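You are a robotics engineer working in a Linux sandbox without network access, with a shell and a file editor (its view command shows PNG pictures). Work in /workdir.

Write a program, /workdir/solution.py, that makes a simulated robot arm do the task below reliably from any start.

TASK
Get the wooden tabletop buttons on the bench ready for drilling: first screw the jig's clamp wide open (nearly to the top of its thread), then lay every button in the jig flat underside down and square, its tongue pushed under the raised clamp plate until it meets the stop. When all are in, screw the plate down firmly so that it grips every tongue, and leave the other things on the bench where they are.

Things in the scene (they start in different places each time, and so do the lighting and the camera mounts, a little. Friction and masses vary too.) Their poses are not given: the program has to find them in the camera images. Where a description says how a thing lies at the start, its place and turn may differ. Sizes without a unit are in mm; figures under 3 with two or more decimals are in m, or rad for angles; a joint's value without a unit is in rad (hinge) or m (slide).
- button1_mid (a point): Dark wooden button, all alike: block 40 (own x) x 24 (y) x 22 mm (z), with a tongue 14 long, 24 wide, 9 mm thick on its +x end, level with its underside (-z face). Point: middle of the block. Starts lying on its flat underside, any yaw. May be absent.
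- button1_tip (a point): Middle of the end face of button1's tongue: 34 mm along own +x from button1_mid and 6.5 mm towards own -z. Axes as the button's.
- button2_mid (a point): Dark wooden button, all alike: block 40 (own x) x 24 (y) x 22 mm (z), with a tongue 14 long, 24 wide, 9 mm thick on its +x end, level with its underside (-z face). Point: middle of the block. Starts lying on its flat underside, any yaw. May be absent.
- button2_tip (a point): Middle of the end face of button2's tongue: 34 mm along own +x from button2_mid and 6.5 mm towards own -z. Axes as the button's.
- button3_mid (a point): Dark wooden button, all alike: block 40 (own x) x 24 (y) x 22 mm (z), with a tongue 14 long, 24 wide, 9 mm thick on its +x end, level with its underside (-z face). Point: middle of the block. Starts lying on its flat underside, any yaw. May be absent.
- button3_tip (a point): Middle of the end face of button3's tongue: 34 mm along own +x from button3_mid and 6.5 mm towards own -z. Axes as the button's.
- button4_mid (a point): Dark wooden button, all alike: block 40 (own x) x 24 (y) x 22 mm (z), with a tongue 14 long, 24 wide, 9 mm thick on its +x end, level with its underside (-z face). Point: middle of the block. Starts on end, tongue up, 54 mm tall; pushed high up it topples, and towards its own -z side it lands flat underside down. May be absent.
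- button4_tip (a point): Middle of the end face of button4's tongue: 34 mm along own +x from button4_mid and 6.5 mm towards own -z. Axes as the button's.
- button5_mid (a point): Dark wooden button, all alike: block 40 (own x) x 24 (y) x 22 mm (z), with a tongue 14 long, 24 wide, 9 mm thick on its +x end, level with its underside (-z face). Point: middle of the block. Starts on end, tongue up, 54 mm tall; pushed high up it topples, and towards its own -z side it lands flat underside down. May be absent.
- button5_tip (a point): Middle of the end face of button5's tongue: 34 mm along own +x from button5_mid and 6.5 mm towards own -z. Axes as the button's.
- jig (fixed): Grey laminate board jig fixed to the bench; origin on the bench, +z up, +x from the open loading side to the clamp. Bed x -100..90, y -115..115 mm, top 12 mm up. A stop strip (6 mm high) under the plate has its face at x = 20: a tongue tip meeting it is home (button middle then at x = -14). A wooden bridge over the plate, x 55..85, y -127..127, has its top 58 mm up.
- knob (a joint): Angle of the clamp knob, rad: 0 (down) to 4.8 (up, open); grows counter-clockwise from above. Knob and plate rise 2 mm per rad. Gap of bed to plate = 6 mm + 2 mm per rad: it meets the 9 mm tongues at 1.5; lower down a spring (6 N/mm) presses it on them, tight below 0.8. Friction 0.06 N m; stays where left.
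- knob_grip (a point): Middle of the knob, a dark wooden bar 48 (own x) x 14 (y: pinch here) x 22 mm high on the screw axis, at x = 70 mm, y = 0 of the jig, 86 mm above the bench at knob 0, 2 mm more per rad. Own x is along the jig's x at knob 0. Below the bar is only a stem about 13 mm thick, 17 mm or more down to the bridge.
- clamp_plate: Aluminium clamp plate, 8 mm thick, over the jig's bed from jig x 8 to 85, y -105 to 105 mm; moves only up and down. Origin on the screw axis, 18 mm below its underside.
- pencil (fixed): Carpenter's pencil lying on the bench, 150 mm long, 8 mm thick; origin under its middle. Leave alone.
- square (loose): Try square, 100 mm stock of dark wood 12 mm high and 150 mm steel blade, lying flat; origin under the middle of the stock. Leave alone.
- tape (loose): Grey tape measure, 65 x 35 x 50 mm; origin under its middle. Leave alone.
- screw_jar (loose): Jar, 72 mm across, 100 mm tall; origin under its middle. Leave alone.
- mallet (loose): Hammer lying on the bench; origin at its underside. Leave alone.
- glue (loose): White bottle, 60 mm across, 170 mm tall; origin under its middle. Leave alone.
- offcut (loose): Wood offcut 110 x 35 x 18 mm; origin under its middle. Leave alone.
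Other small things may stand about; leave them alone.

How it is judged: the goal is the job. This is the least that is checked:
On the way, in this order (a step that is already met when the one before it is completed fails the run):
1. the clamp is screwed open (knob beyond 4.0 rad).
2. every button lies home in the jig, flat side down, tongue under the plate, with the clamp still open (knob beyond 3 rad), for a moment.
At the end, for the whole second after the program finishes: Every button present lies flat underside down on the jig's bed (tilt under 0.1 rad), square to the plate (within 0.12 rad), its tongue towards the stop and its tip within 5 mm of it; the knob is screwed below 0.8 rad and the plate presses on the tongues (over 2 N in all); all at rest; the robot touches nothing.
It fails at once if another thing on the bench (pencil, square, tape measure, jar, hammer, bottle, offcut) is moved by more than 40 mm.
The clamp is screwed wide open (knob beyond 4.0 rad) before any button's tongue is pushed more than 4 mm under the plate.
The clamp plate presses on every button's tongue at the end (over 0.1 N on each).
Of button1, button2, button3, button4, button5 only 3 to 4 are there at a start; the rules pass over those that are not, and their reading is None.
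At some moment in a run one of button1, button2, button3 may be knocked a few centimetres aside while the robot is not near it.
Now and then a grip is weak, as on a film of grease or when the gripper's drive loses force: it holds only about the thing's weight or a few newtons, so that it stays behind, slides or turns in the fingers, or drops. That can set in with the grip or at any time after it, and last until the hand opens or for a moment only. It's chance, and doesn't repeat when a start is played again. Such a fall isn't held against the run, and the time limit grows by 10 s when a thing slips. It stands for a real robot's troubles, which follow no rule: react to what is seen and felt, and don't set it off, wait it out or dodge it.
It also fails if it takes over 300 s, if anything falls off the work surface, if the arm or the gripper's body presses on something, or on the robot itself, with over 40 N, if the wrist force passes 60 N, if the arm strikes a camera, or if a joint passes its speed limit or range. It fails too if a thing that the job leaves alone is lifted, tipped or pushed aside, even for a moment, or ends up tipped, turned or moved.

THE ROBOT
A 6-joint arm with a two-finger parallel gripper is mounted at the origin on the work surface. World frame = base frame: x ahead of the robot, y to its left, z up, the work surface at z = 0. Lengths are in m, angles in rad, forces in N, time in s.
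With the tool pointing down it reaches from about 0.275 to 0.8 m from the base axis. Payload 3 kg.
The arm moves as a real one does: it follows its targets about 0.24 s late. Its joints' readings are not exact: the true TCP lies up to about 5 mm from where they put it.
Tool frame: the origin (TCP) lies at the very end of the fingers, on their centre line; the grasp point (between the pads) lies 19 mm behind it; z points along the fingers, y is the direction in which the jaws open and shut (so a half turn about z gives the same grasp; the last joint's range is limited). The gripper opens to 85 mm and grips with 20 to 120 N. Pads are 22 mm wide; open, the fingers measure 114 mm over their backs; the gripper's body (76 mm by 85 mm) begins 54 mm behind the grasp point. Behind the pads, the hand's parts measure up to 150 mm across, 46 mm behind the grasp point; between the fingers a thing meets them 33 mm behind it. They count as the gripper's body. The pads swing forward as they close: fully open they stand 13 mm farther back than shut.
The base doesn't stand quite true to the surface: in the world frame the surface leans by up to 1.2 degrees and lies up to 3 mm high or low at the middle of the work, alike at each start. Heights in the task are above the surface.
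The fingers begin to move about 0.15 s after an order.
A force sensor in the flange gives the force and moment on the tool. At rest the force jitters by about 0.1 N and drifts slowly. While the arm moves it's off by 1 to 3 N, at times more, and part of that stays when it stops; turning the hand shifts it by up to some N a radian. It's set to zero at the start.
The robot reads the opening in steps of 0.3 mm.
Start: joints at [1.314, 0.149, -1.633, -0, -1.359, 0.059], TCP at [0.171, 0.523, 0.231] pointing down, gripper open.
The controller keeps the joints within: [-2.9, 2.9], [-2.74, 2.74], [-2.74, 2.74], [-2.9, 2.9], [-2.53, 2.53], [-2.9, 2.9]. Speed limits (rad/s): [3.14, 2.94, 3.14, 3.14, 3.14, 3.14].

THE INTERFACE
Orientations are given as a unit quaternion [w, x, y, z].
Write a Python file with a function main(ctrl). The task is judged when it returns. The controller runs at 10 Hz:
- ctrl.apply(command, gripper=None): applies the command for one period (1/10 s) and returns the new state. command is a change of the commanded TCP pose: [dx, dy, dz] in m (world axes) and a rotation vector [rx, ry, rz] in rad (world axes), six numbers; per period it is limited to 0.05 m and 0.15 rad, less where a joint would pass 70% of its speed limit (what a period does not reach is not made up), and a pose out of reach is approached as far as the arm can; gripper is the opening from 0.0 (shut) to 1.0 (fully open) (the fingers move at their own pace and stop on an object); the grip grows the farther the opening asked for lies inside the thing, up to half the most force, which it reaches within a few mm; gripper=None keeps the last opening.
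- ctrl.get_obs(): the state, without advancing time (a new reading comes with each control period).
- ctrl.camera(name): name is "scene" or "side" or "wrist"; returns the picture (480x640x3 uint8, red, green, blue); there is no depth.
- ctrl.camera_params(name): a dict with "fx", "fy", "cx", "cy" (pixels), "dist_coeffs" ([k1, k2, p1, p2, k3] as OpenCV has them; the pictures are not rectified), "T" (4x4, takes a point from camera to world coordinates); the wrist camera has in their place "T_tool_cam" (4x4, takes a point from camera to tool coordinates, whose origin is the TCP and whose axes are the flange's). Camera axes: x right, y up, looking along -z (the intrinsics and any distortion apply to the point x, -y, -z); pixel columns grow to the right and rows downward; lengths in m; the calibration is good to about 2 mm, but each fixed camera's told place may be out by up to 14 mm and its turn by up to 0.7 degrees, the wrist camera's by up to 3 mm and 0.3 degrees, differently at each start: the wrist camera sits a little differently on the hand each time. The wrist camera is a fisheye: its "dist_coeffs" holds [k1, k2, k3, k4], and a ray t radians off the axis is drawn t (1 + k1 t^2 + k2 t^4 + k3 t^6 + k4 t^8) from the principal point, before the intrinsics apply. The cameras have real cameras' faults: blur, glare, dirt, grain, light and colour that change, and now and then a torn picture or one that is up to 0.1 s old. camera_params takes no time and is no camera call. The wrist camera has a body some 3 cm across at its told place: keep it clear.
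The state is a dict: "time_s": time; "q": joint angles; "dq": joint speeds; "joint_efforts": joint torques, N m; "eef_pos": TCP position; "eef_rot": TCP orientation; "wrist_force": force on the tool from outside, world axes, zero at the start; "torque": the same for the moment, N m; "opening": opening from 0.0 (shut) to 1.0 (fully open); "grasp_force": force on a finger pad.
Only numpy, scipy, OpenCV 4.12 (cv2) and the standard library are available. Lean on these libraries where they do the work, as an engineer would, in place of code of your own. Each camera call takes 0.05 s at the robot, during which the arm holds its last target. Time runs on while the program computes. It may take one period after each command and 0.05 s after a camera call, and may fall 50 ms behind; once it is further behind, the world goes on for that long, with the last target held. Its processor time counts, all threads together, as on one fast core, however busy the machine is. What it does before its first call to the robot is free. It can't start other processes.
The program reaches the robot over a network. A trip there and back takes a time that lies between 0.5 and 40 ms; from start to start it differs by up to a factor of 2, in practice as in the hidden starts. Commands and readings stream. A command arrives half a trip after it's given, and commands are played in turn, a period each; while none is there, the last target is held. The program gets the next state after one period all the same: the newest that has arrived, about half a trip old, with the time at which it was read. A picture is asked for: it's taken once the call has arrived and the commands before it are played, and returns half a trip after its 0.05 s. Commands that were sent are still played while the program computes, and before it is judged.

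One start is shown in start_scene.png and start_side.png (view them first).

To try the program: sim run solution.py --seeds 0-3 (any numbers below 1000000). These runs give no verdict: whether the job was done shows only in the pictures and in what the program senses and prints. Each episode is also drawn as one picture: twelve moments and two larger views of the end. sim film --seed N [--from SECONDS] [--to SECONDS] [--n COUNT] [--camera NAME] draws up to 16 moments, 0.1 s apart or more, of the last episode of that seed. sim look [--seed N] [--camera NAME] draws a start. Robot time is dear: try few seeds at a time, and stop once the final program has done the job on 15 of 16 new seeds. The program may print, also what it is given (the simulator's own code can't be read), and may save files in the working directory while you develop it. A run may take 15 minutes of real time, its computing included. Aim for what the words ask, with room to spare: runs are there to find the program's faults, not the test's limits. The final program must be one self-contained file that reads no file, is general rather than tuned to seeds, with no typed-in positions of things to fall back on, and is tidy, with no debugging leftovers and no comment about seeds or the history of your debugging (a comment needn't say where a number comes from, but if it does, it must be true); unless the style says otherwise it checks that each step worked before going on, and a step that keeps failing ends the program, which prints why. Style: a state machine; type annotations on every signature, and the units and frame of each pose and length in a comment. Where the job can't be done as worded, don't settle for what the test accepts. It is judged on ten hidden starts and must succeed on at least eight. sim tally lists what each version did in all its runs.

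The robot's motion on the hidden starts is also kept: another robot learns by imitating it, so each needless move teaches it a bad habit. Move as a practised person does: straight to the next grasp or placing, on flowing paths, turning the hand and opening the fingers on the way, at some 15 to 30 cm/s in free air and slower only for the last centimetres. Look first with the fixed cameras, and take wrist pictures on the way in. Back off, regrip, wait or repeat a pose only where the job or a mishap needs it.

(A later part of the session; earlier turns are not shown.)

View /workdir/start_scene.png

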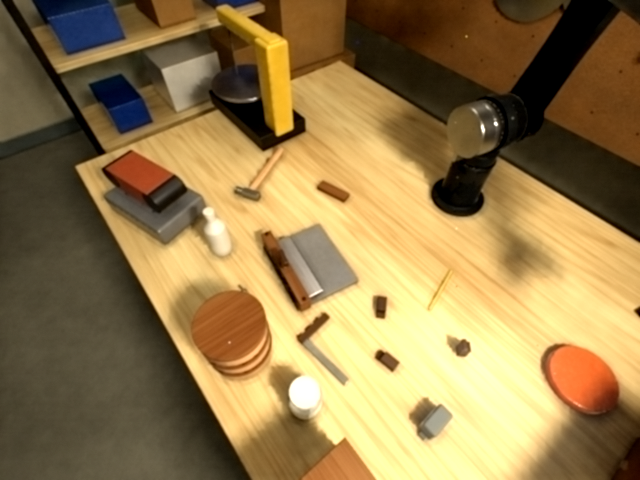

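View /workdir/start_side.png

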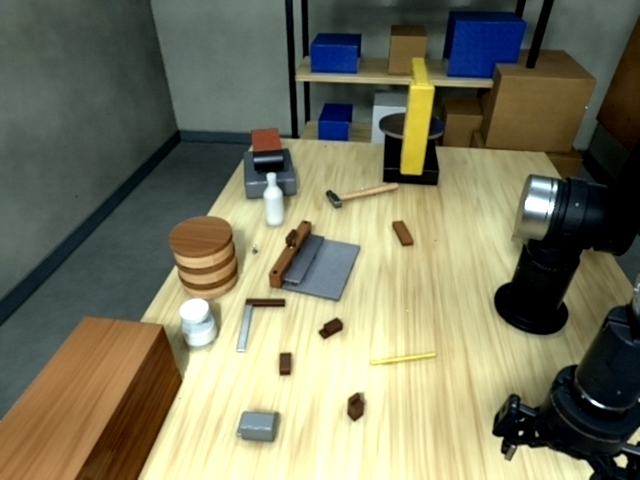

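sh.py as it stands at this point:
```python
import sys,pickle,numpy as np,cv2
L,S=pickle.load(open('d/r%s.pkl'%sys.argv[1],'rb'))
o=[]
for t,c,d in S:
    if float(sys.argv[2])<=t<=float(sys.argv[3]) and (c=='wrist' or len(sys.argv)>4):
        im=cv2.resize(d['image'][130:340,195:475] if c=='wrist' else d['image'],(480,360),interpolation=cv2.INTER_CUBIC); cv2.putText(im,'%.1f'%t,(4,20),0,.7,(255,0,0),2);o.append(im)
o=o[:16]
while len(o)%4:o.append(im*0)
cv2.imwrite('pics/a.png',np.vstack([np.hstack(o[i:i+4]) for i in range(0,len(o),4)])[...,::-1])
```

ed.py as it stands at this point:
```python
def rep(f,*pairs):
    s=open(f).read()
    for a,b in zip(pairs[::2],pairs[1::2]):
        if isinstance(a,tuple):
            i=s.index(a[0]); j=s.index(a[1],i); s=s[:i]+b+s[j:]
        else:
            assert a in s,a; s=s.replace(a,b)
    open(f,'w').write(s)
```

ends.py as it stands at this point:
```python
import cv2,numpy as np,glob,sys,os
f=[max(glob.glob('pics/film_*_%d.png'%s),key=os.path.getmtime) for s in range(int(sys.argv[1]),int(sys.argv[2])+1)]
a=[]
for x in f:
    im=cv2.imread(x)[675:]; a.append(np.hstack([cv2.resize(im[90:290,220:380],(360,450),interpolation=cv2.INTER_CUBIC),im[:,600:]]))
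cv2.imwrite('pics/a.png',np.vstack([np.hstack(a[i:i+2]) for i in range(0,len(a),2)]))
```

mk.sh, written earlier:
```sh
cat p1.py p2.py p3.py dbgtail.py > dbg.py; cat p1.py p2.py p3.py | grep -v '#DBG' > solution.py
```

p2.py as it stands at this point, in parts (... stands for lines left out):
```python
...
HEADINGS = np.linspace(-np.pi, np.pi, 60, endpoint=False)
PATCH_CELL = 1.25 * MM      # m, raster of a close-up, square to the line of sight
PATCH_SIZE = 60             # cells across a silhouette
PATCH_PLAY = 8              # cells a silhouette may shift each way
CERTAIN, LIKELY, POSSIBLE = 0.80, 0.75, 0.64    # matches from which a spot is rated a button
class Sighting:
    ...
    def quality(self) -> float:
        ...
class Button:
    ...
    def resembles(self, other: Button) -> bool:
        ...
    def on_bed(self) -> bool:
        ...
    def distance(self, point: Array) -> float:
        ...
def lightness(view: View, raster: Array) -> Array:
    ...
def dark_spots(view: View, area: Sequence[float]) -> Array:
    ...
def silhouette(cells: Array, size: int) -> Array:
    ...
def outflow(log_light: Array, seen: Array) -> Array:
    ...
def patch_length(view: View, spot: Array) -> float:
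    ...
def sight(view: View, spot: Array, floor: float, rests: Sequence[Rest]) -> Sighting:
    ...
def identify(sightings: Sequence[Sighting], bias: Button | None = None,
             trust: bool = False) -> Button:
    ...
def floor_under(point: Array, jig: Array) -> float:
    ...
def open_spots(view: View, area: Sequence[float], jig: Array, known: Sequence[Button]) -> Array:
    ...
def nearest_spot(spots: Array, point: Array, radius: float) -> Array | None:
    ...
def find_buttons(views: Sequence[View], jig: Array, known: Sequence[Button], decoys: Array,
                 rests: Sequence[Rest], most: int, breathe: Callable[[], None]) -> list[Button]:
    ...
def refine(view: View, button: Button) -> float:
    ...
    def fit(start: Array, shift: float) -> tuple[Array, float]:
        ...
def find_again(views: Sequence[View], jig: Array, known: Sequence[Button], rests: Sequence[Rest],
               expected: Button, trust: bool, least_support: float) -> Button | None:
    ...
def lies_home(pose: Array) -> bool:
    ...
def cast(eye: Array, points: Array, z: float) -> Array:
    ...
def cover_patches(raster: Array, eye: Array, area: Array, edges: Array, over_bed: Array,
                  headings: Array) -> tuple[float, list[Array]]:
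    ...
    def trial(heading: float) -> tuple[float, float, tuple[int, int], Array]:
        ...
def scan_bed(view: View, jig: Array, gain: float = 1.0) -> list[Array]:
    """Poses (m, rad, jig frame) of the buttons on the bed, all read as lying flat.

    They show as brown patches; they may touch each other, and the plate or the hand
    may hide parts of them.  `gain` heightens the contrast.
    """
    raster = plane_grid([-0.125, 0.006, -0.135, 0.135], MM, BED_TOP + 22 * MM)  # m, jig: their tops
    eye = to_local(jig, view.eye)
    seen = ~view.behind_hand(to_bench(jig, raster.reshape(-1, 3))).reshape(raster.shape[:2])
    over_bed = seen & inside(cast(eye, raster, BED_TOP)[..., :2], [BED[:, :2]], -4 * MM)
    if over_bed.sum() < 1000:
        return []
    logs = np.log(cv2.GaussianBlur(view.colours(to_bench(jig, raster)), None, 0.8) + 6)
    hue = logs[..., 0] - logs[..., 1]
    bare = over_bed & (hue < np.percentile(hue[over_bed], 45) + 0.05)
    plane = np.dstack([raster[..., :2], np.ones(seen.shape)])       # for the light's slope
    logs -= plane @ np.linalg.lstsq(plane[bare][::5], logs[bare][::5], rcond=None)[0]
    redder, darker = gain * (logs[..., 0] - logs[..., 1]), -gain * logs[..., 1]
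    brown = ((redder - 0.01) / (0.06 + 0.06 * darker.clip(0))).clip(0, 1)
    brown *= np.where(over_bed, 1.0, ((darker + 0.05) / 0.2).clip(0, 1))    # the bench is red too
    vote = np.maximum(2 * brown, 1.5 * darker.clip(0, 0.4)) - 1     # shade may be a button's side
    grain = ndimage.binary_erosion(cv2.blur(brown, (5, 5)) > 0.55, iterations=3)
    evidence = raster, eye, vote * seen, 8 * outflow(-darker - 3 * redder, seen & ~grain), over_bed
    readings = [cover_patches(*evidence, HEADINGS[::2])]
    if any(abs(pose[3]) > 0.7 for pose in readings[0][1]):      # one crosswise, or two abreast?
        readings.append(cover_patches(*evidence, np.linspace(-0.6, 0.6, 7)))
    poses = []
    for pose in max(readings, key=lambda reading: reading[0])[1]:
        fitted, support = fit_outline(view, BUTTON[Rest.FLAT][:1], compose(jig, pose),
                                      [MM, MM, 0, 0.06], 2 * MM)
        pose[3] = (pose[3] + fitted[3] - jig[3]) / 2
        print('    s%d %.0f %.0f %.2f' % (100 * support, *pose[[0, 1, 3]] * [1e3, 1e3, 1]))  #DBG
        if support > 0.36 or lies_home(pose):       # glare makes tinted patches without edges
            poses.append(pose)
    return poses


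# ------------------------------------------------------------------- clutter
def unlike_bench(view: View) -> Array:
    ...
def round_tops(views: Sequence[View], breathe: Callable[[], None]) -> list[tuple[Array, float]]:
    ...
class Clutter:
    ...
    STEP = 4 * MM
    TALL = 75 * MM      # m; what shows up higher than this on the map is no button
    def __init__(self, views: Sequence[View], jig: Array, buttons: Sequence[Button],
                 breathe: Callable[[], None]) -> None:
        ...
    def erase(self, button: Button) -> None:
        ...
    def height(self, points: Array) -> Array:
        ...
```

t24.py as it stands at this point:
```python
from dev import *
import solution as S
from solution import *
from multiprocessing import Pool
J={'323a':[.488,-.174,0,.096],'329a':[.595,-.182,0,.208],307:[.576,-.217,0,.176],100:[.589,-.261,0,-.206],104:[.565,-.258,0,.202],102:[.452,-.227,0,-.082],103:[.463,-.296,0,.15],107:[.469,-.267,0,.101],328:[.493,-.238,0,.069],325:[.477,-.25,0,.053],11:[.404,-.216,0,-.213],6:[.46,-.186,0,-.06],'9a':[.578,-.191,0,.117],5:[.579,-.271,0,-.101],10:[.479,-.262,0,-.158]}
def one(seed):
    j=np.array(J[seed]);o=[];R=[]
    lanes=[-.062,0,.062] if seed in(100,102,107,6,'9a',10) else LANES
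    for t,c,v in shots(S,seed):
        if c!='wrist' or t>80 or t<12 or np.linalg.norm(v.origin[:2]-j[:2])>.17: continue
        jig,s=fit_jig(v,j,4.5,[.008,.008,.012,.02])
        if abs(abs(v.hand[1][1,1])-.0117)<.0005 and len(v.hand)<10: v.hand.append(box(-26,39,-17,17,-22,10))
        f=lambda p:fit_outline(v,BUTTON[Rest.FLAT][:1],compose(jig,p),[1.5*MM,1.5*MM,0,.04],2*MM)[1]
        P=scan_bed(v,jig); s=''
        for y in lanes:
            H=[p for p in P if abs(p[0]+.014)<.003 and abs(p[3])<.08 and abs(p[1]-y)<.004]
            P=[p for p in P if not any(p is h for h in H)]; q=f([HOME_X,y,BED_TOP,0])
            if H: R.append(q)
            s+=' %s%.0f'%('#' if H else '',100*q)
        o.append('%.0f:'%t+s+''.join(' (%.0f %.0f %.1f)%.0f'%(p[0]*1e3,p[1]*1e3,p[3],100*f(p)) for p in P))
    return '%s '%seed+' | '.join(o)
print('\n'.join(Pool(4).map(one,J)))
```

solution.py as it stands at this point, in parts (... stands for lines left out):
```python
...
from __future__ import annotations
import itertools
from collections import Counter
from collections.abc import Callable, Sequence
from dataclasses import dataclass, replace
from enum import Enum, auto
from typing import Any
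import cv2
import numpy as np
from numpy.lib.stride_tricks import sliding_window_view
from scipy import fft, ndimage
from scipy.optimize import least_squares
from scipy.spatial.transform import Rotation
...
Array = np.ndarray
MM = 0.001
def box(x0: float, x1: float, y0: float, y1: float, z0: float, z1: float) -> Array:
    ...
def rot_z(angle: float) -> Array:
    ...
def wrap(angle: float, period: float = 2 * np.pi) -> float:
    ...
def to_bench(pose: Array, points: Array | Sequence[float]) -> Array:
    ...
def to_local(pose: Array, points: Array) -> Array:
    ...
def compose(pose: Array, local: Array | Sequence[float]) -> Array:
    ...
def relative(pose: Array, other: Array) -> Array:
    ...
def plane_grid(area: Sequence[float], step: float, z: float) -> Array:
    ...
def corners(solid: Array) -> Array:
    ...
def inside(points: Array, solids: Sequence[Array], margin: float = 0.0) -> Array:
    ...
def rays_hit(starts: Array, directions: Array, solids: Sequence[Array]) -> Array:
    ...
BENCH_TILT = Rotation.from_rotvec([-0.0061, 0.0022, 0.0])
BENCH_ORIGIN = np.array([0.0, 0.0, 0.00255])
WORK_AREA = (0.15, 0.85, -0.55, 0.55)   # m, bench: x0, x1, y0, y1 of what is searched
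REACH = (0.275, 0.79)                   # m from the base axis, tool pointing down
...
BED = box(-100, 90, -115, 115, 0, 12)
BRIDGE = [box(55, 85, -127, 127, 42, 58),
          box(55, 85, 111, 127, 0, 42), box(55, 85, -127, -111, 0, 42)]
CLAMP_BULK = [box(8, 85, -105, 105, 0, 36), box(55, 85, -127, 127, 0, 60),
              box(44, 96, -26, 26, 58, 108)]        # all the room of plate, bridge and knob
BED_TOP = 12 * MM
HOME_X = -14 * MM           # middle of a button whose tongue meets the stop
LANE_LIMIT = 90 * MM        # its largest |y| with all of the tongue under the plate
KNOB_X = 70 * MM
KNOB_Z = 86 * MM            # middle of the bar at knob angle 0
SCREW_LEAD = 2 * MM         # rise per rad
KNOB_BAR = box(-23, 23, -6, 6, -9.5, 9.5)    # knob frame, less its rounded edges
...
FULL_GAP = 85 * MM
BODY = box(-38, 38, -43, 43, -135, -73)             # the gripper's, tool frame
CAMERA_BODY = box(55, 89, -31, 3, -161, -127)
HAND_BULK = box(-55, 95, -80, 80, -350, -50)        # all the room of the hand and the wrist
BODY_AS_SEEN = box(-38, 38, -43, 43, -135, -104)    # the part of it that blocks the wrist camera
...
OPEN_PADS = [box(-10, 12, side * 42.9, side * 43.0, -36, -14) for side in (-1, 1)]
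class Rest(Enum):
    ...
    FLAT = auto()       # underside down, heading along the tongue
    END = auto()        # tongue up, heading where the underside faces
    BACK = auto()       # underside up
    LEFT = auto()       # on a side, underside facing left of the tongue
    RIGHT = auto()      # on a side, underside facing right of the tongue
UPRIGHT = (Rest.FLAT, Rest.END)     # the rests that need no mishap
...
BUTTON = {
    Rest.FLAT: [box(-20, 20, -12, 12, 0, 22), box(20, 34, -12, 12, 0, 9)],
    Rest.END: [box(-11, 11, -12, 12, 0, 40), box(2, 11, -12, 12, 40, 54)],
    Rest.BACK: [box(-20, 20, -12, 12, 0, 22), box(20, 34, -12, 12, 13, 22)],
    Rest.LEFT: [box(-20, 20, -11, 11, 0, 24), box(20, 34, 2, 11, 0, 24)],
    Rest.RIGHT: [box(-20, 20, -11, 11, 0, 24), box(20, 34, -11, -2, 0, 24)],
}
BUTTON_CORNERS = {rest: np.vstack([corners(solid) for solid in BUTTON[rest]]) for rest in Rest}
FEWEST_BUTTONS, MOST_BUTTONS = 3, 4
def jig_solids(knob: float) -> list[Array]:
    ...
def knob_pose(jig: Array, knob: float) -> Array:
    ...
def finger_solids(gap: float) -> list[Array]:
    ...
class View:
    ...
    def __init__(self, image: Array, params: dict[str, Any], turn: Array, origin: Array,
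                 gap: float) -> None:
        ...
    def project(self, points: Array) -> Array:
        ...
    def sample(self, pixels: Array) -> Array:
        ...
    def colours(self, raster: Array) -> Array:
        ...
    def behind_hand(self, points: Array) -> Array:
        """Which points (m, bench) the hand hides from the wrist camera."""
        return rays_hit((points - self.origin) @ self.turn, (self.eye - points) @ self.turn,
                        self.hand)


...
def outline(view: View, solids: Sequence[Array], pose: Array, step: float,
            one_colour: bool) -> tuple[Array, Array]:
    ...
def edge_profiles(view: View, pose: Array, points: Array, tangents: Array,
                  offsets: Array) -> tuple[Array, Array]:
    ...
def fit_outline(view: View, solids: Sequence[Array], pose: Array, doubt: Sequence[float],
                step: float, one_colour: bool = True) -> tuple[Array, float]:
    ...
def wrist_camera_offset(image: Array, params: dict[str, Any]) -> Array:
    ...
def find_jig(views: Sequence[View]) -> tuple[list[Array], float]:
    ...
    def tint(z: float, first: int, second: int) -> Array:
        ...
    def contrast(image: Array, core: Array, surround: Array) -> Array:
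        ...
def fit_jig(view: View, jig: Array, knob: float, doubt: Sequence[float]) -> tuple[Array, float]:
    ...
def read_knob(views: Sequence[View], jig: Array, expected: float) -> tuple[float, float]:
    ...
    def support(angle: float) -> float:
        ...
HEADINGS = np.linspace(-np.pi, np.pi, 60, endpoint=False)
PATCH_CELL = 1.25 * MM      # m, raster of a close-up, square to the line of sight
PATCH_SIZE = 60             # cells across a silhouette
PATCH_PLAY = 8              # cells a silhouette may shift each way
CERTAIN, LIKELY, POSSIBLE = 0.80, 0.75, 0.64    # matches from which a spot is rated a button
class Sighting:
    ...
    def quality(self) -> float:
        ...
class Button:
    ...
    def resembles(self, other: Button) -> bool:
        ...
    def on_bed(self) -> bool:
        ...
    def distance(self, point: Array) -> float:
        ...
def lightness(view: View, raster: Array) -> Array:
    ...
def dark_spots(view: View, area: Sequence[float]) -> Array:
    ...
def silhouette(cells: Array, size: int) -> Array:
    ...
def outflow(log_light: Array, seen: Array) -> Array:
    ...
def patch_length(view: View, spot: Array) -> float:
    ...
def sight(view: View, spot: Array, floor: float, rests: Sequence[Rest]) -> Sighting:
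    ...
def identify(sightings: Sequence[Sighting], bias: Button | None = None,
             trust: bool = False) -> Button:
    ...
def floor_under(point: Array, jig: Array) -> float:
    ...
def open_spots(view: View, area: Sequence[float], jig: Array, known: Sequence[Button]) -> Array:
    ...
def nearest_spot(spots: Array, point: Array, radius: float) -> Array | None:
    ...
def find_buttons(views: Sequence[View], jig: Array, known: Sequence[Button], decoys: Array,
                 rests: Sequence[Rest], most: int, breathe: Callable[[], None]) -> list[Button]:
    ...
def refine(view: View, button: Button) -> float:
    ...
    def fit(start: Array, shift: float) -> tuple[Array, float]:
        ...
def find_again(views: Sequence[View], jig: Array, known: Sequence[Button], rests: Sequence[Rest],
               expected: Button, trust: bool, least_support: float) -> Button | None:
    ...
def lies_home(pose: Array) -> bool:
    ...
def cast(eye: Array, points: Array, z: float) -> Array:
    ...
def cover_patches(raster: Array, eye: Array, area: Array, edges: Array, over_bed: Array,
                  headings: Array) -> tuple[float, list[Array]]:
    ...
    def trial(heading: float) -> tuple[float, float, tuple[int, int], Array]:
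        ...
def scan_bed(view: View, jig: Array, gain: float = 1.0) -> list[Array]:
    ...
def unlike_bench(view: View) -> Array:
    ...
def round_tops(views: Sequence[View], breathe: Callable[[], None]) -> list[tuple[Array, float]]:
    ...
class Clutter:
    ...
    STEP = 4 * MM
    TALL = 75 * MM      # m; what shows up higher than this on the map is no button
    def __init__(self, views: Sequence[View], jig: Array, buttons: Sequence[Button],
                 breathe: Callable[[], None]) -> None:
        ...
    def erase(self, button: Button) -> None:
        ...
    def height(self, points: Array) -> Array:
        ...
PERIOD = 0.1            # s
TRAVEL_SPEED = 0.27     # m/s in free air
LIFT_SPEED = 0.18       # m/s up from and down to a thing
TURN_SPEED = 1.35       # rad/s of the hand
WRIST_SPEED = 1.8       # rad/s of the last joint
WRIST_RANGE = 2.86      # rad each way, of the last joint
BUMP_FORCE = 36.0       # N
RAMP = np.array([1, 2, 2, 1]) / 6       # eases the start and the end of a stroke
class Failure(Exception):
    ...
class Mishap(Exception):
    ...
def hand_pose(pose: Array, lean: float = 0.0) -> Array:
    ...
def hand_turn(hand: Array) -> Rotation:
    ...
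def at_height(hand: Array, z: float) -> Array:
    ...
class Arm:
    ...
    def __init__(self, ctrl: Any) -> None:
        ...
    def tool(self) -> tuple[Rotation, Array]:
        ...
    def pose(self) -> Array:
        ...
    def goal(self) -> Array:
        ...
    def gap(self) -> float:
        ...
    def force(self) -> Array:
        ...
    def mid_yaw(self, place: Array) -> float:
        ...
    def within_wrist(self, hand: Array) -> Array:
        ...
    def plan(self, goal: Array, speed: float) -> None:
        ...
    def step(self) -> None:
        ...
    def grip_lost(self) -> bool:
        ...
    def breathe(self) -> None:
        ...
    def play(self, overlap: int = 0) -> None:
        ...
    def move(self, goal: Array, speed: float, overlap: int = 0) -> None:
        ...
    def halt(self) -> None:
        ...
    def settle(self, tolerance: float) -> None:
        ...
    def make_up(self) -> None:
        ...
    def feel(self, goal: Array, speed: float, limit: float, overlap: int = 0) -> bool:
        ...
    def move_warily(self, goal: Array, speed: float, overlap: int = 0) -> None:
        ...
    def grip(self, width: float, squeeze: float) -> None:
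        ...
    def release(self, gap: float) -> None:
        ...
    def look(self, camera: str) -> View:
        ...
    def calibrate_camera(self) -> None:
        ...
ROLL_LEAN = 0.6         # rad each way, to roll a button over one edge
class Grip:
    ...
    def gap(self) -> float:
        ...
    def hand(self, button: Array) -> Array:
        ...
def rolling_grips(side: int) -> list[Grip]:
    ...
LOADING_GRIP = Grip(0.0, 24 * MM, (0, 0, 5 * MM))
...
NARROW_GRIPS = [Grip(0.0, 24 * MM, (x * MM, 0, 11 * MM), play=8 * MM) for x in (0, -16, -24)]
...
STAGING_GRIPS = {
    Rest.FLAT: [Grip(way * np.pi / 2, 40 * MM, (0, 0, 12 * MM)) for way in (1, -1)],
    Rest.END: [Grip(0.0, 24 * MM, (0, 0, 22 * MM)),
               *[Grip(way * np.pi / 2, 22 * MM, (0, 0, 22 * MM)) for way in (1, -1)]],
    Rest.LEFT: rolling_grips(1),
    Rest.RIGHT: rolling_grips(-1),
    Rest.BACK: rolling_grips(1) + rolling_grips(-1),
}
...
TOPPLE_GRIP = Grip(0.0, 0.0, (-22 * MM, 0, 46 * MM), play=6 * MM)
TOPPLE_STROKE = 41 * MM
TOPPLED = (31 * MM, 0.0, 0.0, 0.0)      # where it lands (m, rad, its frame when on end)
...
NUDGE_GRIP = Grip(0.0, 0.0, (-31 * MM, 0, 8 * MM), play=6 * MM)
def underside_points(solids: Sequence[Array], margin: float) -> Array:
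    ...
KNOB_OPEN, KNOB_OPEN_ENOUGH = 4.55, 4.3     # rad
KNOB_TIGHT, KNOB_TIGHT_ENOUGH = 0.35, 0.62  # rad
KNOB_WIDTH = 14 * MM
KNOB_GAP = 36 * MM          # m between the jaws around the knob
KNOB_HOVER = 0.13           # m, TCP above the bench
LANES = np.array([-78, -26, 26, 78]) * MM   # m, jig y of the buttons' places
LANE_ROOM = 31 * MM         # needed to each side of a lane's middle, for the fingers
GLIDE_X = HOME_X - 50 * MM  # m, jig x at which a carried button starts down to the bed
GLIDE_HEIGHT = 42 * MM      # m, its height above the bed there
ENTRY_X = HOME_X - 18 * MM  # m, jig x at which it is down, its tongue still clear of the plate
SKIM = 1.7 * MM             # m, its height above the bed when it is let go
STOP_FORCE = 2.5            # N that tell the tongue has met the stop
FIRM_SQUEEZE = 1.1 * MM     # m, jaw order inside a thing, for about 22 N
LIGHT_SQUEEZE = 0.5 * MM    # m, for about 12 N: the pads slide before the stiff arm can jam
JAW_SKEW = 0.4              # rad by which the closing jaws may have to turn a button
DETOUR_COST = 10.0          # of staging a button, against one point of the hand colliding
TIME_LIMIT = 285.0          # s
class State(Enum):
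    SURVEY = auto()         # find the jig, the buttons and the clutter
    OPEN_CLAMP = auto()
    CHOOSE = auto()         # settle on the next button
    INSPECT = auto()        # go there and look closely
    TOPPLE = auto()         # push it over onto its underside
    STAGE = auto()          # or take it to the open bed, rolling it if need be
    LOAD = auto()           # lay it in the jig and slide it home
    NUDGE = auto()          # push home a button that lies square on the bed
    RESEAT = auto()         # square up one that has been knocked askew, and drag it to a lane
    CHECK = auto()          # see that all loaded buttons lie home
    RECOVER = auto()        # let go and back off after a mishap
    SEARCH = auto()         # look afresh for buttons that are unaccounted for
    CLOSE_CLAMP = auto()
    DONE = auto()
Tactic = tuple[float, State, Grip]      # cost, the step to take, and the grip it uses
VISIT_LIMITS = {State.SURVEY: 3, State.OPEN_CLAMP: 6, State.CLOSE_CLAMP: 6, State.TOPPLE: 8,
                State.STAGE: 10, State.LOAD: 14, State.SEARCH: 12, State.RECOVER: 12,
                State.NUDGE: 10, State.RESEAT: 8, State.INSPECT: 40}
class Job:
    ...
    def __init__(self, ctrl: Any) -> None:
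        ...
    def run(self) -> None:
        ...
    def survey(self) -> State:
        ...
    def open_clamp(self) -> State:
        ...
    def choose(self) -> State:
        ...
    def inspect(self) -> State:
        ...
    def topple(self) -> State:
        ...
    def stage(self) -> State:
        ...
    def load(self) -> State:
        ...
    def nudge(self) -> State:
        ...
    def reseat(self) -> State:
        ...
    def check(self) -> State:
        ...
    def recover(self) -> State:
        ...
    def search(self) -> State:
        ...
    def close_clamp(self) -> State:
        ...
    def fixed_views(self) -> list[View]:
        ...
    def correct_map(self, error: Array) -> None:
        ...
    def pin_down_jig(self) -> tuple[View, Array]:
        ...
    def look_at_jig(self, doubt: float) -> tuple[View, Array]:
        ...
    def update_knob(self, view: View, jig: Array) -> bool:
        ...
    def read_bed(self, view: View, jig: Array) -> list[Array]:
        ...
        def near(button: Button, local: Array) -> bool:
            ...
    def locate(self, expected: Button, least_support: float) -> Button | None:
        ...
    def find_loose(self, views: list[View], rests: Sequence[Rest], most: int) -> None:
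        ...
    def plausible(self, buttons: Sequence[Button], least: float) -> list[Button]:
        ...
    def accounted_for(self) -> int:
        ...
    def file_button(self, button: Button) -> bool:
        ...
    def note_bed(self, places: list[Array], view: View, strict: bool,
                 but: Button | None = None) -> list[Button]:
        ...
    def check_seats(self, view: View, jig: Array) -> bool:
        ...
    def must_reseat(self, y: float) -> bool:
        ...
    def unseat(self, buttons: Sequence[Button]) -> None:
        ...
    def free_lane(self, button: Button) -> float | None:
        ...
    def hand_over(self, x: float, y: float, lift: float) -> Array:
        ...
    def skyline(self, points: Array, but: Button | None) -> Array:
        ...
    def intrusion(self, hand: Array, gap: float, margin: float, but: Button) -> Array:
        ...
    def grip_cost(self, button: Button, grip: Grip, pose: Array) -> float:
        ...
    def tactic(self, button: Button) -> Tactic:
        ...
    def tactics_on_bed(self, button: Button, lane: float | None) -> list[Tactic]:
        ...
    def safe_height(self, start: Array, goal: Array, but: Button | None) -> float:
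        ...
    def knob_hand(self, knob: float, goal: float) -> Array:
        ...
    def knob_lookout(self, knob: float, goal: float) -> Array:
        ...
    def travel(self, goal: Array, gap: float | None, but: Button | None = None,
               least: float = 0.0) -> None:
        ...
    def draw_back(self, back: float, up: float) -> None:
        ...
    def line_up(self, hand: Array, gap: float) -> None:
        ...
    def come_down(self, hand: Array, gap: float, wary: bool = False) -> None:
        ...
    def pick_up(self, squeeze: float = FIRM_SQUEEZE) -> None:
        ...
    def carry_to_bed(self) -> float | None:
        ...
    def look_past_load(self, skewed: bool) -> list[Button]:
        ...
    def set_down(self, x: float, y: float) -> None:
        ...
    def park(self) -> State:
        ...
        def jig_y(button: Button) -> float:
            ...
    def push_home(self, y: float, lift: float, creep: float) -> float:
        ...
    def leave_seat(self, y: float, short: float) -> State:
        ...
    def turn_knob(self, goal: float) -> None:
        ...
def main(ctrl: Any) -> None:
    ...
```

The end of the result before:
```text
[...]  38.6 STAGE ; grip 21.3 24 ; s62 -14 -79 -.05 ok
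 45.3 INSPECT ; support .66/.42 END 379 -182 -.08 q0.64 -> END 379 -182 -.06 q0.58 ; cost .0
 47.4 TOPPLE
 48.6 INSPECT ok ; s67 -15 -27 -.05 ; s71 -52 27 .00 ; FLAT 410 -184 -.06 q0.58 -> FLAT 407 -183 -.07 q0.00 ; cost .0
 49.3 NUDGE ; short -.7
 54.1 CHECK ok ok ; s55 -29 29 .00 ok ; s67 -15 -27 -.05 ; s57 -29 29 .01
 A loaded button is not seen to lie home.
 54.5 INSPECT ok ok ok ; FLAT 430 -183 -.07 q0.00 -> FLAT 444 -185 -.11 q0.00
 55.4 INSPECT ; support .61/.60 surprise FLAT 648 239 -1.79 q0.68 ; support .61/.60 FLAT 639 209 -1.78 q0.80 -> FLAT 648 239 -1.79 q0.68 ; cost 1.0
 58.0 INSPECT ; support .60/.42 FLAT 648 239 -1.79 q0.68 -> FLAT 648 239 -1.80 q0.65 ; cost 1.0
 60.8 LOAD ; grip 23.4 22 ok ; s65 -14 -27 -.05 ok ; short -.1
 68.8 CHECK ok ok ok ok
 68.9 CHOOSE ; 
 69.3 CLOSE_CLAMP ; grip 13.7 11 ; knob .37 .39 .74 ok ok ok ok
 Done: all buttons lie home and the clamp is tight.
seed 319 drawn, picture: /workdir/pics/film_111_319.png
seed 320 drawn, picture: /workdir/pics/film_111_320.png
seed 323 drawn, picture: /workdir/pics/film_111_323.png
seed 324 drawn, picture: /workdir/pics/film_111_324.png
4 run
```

```bash
cd /workdir && python3 sh.py 323 48 63; cp pics/a.png pics/b.png; python3 sh.py 324 54 55.6; cp pics/a.png pics/c.png; python3 sh.py 319 60 80; python3 -c "
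import cv2,numpy as np
cv2.imwrite('pics/a.png',np.vstack([cv2.imread('pics/%s.png'%x) for x in 'bca']))"
```

View /workdir/pics/a.png

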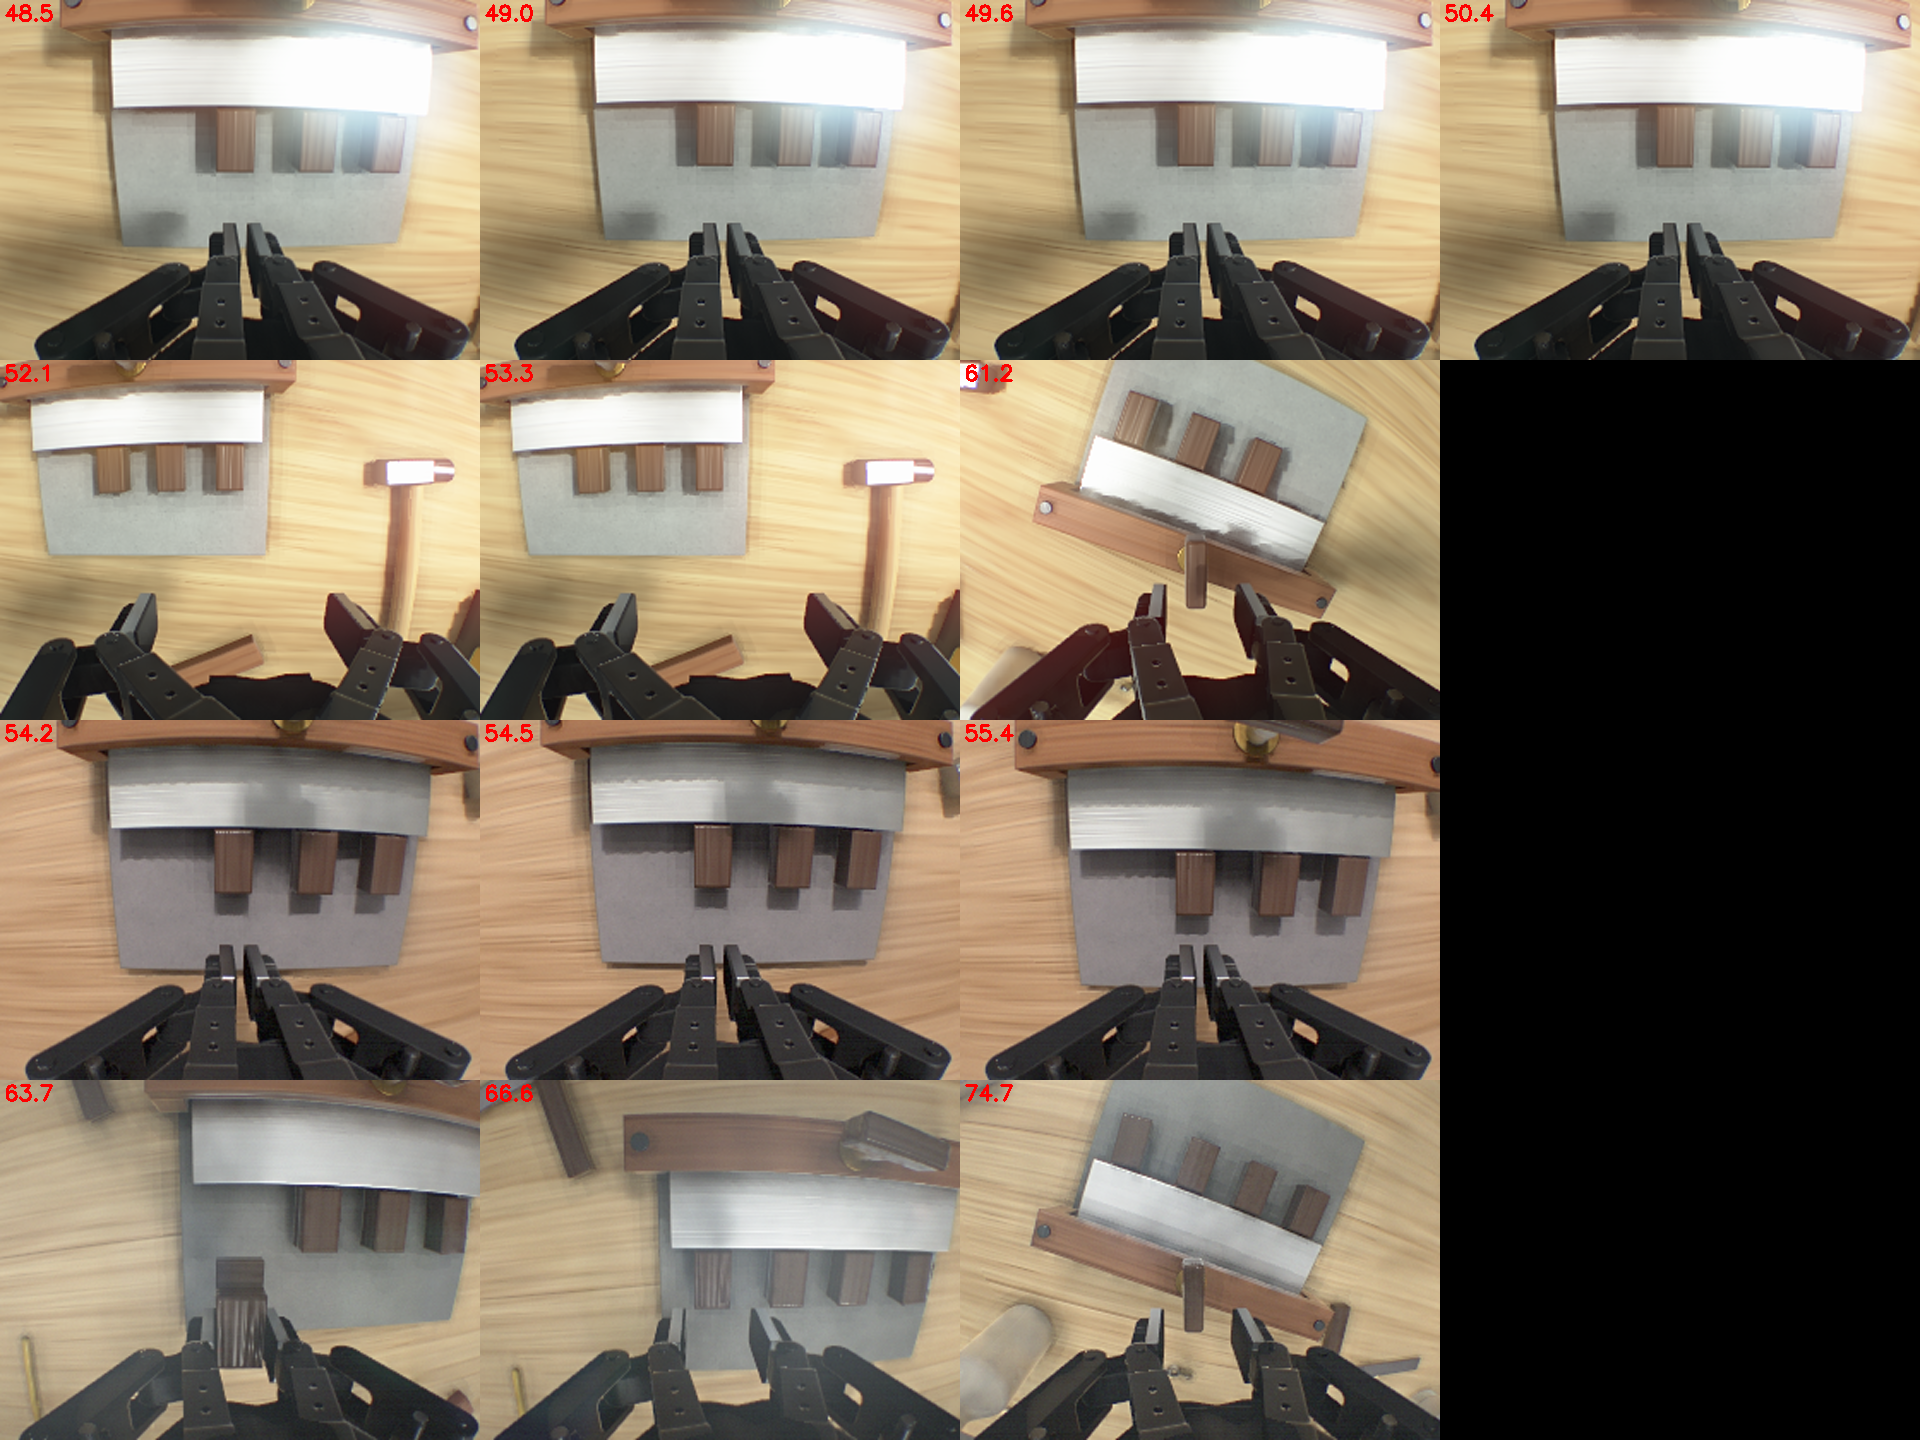

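```bash
cd /workdir && sed -i "s/^J={/J={323:[.488,-.174,0,.096],324:[.456,-.214,0,-.075],319:[.552,-.152,0,-.102],/; s/s+=' %s%.0f'%('#' if H else '',100\*q)/s+='#' if H else '.'/" t24.py; OMP_NUM_THREADS=1 python3 t24.py > before.txt; cat > e.py <<'E'
from ed import rep
rep('p2.py','(hue < np.percentile(hue[over_bed], 45) + 0.05)','(abs(hue - np.percentile(hue[over_bed], 40)) < 0.04)',
'''        pose[3] = (pose[3] + fitted[3] - jig[3]) / 2
''','''        pose[3] = (pose[3] + fitted[3] - jig[3]) / 2
        if not lies_home(pose) and pose[0] > HOME_X - 18 * MM:      # or did its shadow mislead?
            home, home_support = fit_outline(
                view, BUTTON[Rest.FLAT][:1], compose(jig, [HOME_X, pose[1], BED_TOP, 0]),
                [MM, 5 * MM, 0, 0.04], 2 * MM)
            if home_support > max(support + 0.08, 0.55):
                pose, support = relative(jig, home), home_support
''')
E
python3 e.py; sh mk.sh; OMP_NUM_THREADS=1 python3 t24.py > after.txt; python3 -c "
for a,b in zip(open('before.txt'),open('after.txt')):
    for x,y in zip(a.strip().split('|'),b.strip().split('|')):
        if x.count('#')!=y.count('#') or x.count('(')!=y.count('('): print(a.split()[0],x,'=>',y)"
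```

```text
323  52:.#.. (-17 -72 0.4)43 (-16 31 0.1)67  =>  52:##.. (-16 31 0.1)67 
324  54:##.. (-29 29 -0.0)56  =>  54:###. 
324  54:##.. (-29 29 0.0)57  =>  54:###. 
319  53:#.#.  =>  53:###. 
323a  44:.#.. (-86 -74 1.7)45 (-18 -73 0.5)45  =>  44:##.. (-86 -74 1.7)46 
323a  55:.#.. (-35 -77 -0.1)47  =>  55:##.. (-43 -78 0.1)53 
323a  55:.#.. (-47 -77 0.1)56 (-6 -77 -0.0)40  =>  55:##.. (-43 -78 0.1)55 
100 100 22:...  => 100 22:#.. 
104  59:##..  =>  59:###.
```

```bash
cd /workdir && cat > lint.py <<'E'
import ast,re,collections
s=open('solution.py').read(); t=ast.parse(s)
w=collections.Counter(re.findall(r'\w+',s)); names=set()
for n in ast.walk(t):
    if isinstance(n,ast.FunctionDef):
        names.add(n.name)
        if n.returns is None or any(a.annotation is None and a.arg!='self' for a in n.args.args): print('annot',n.name)
        st={x.id for x in ast.walk(n) if isinstance(x,ast.Name) and isinstance(x.ctx,ast.Store)}|{a.arg for a in n.args.args}
        ld={x.id for x in ast.walk(n) if isinstance(x,ast.Name) and isinstance(x.ctx,ast.Load)}
        if st-ld-{'_','self'}: print('unused',n.name,st-ld)
    if isinstance(n,ast.Name): names.add(n.id)
print([n for n in names if w[n]==1])
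print(*[l for l in s.split('\n') if len(l)>100],sep='\n')
E
sed -i 's/Which points (m, bench) the hand hides from the wrist camera/Which points (m, bench) the hand hides from the camera/' p1.py; sh mk.sh; python3 lint.py; sim run solution.py --seeds 400-403 | grep -v drawn; python3 ends.py 400 403
```

View /workdir/pics/a.png

```text
unused find_buttons {'match'}
['topple', 'set', 'nudge', 'main', 'recover', 'open_clamp', 'property', 'reseat', 'choose', 'getattr', 'close_clamp', 'inspect', 'stage']

seed 400: ran (63.03 s, 2.01 s of it while the program computed)
  peaks (forces smoothed over 0.04 s; joint_speed as a share of its limit): {'wrist_N': 23.78, 'joint_speed': 0.47}
  printed:
    Done: all buttons lie home and the clamp is tight.
seed 401: ran (59.18 s, 2.19 s of it while the program computed)
  peaks (forces smoothed over 0.04 s; joint_speed as a share of its limit): {'wrist_N': 24.23, 'joint_speed': 0.42}
  printed:
    Done: all buttons lie home and the clamp is tight.
seed 402: ran (62.3 s, 1.74 s of it while the program computed)
  peaks (forces smoothed over 0.04 s; joint_speed as a share of its limit): {'wrist_N': 28.99, 'joint_speed': 0.44}
  printed:
    Done: all buttons lie home and the clamp is tight.
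seed 403: ran (68.18 s, 2.38 s of it while the program computed)
  peaks (forces smoothed over 0.04 s; joint_speed as a share of its limit): {'wrist_N': 29.32, 'joint_speed': 0.48}
  printed:
    STAGE: the grip slipped
    Done: all buttons lie home and the clamp is tight.
4 run
```

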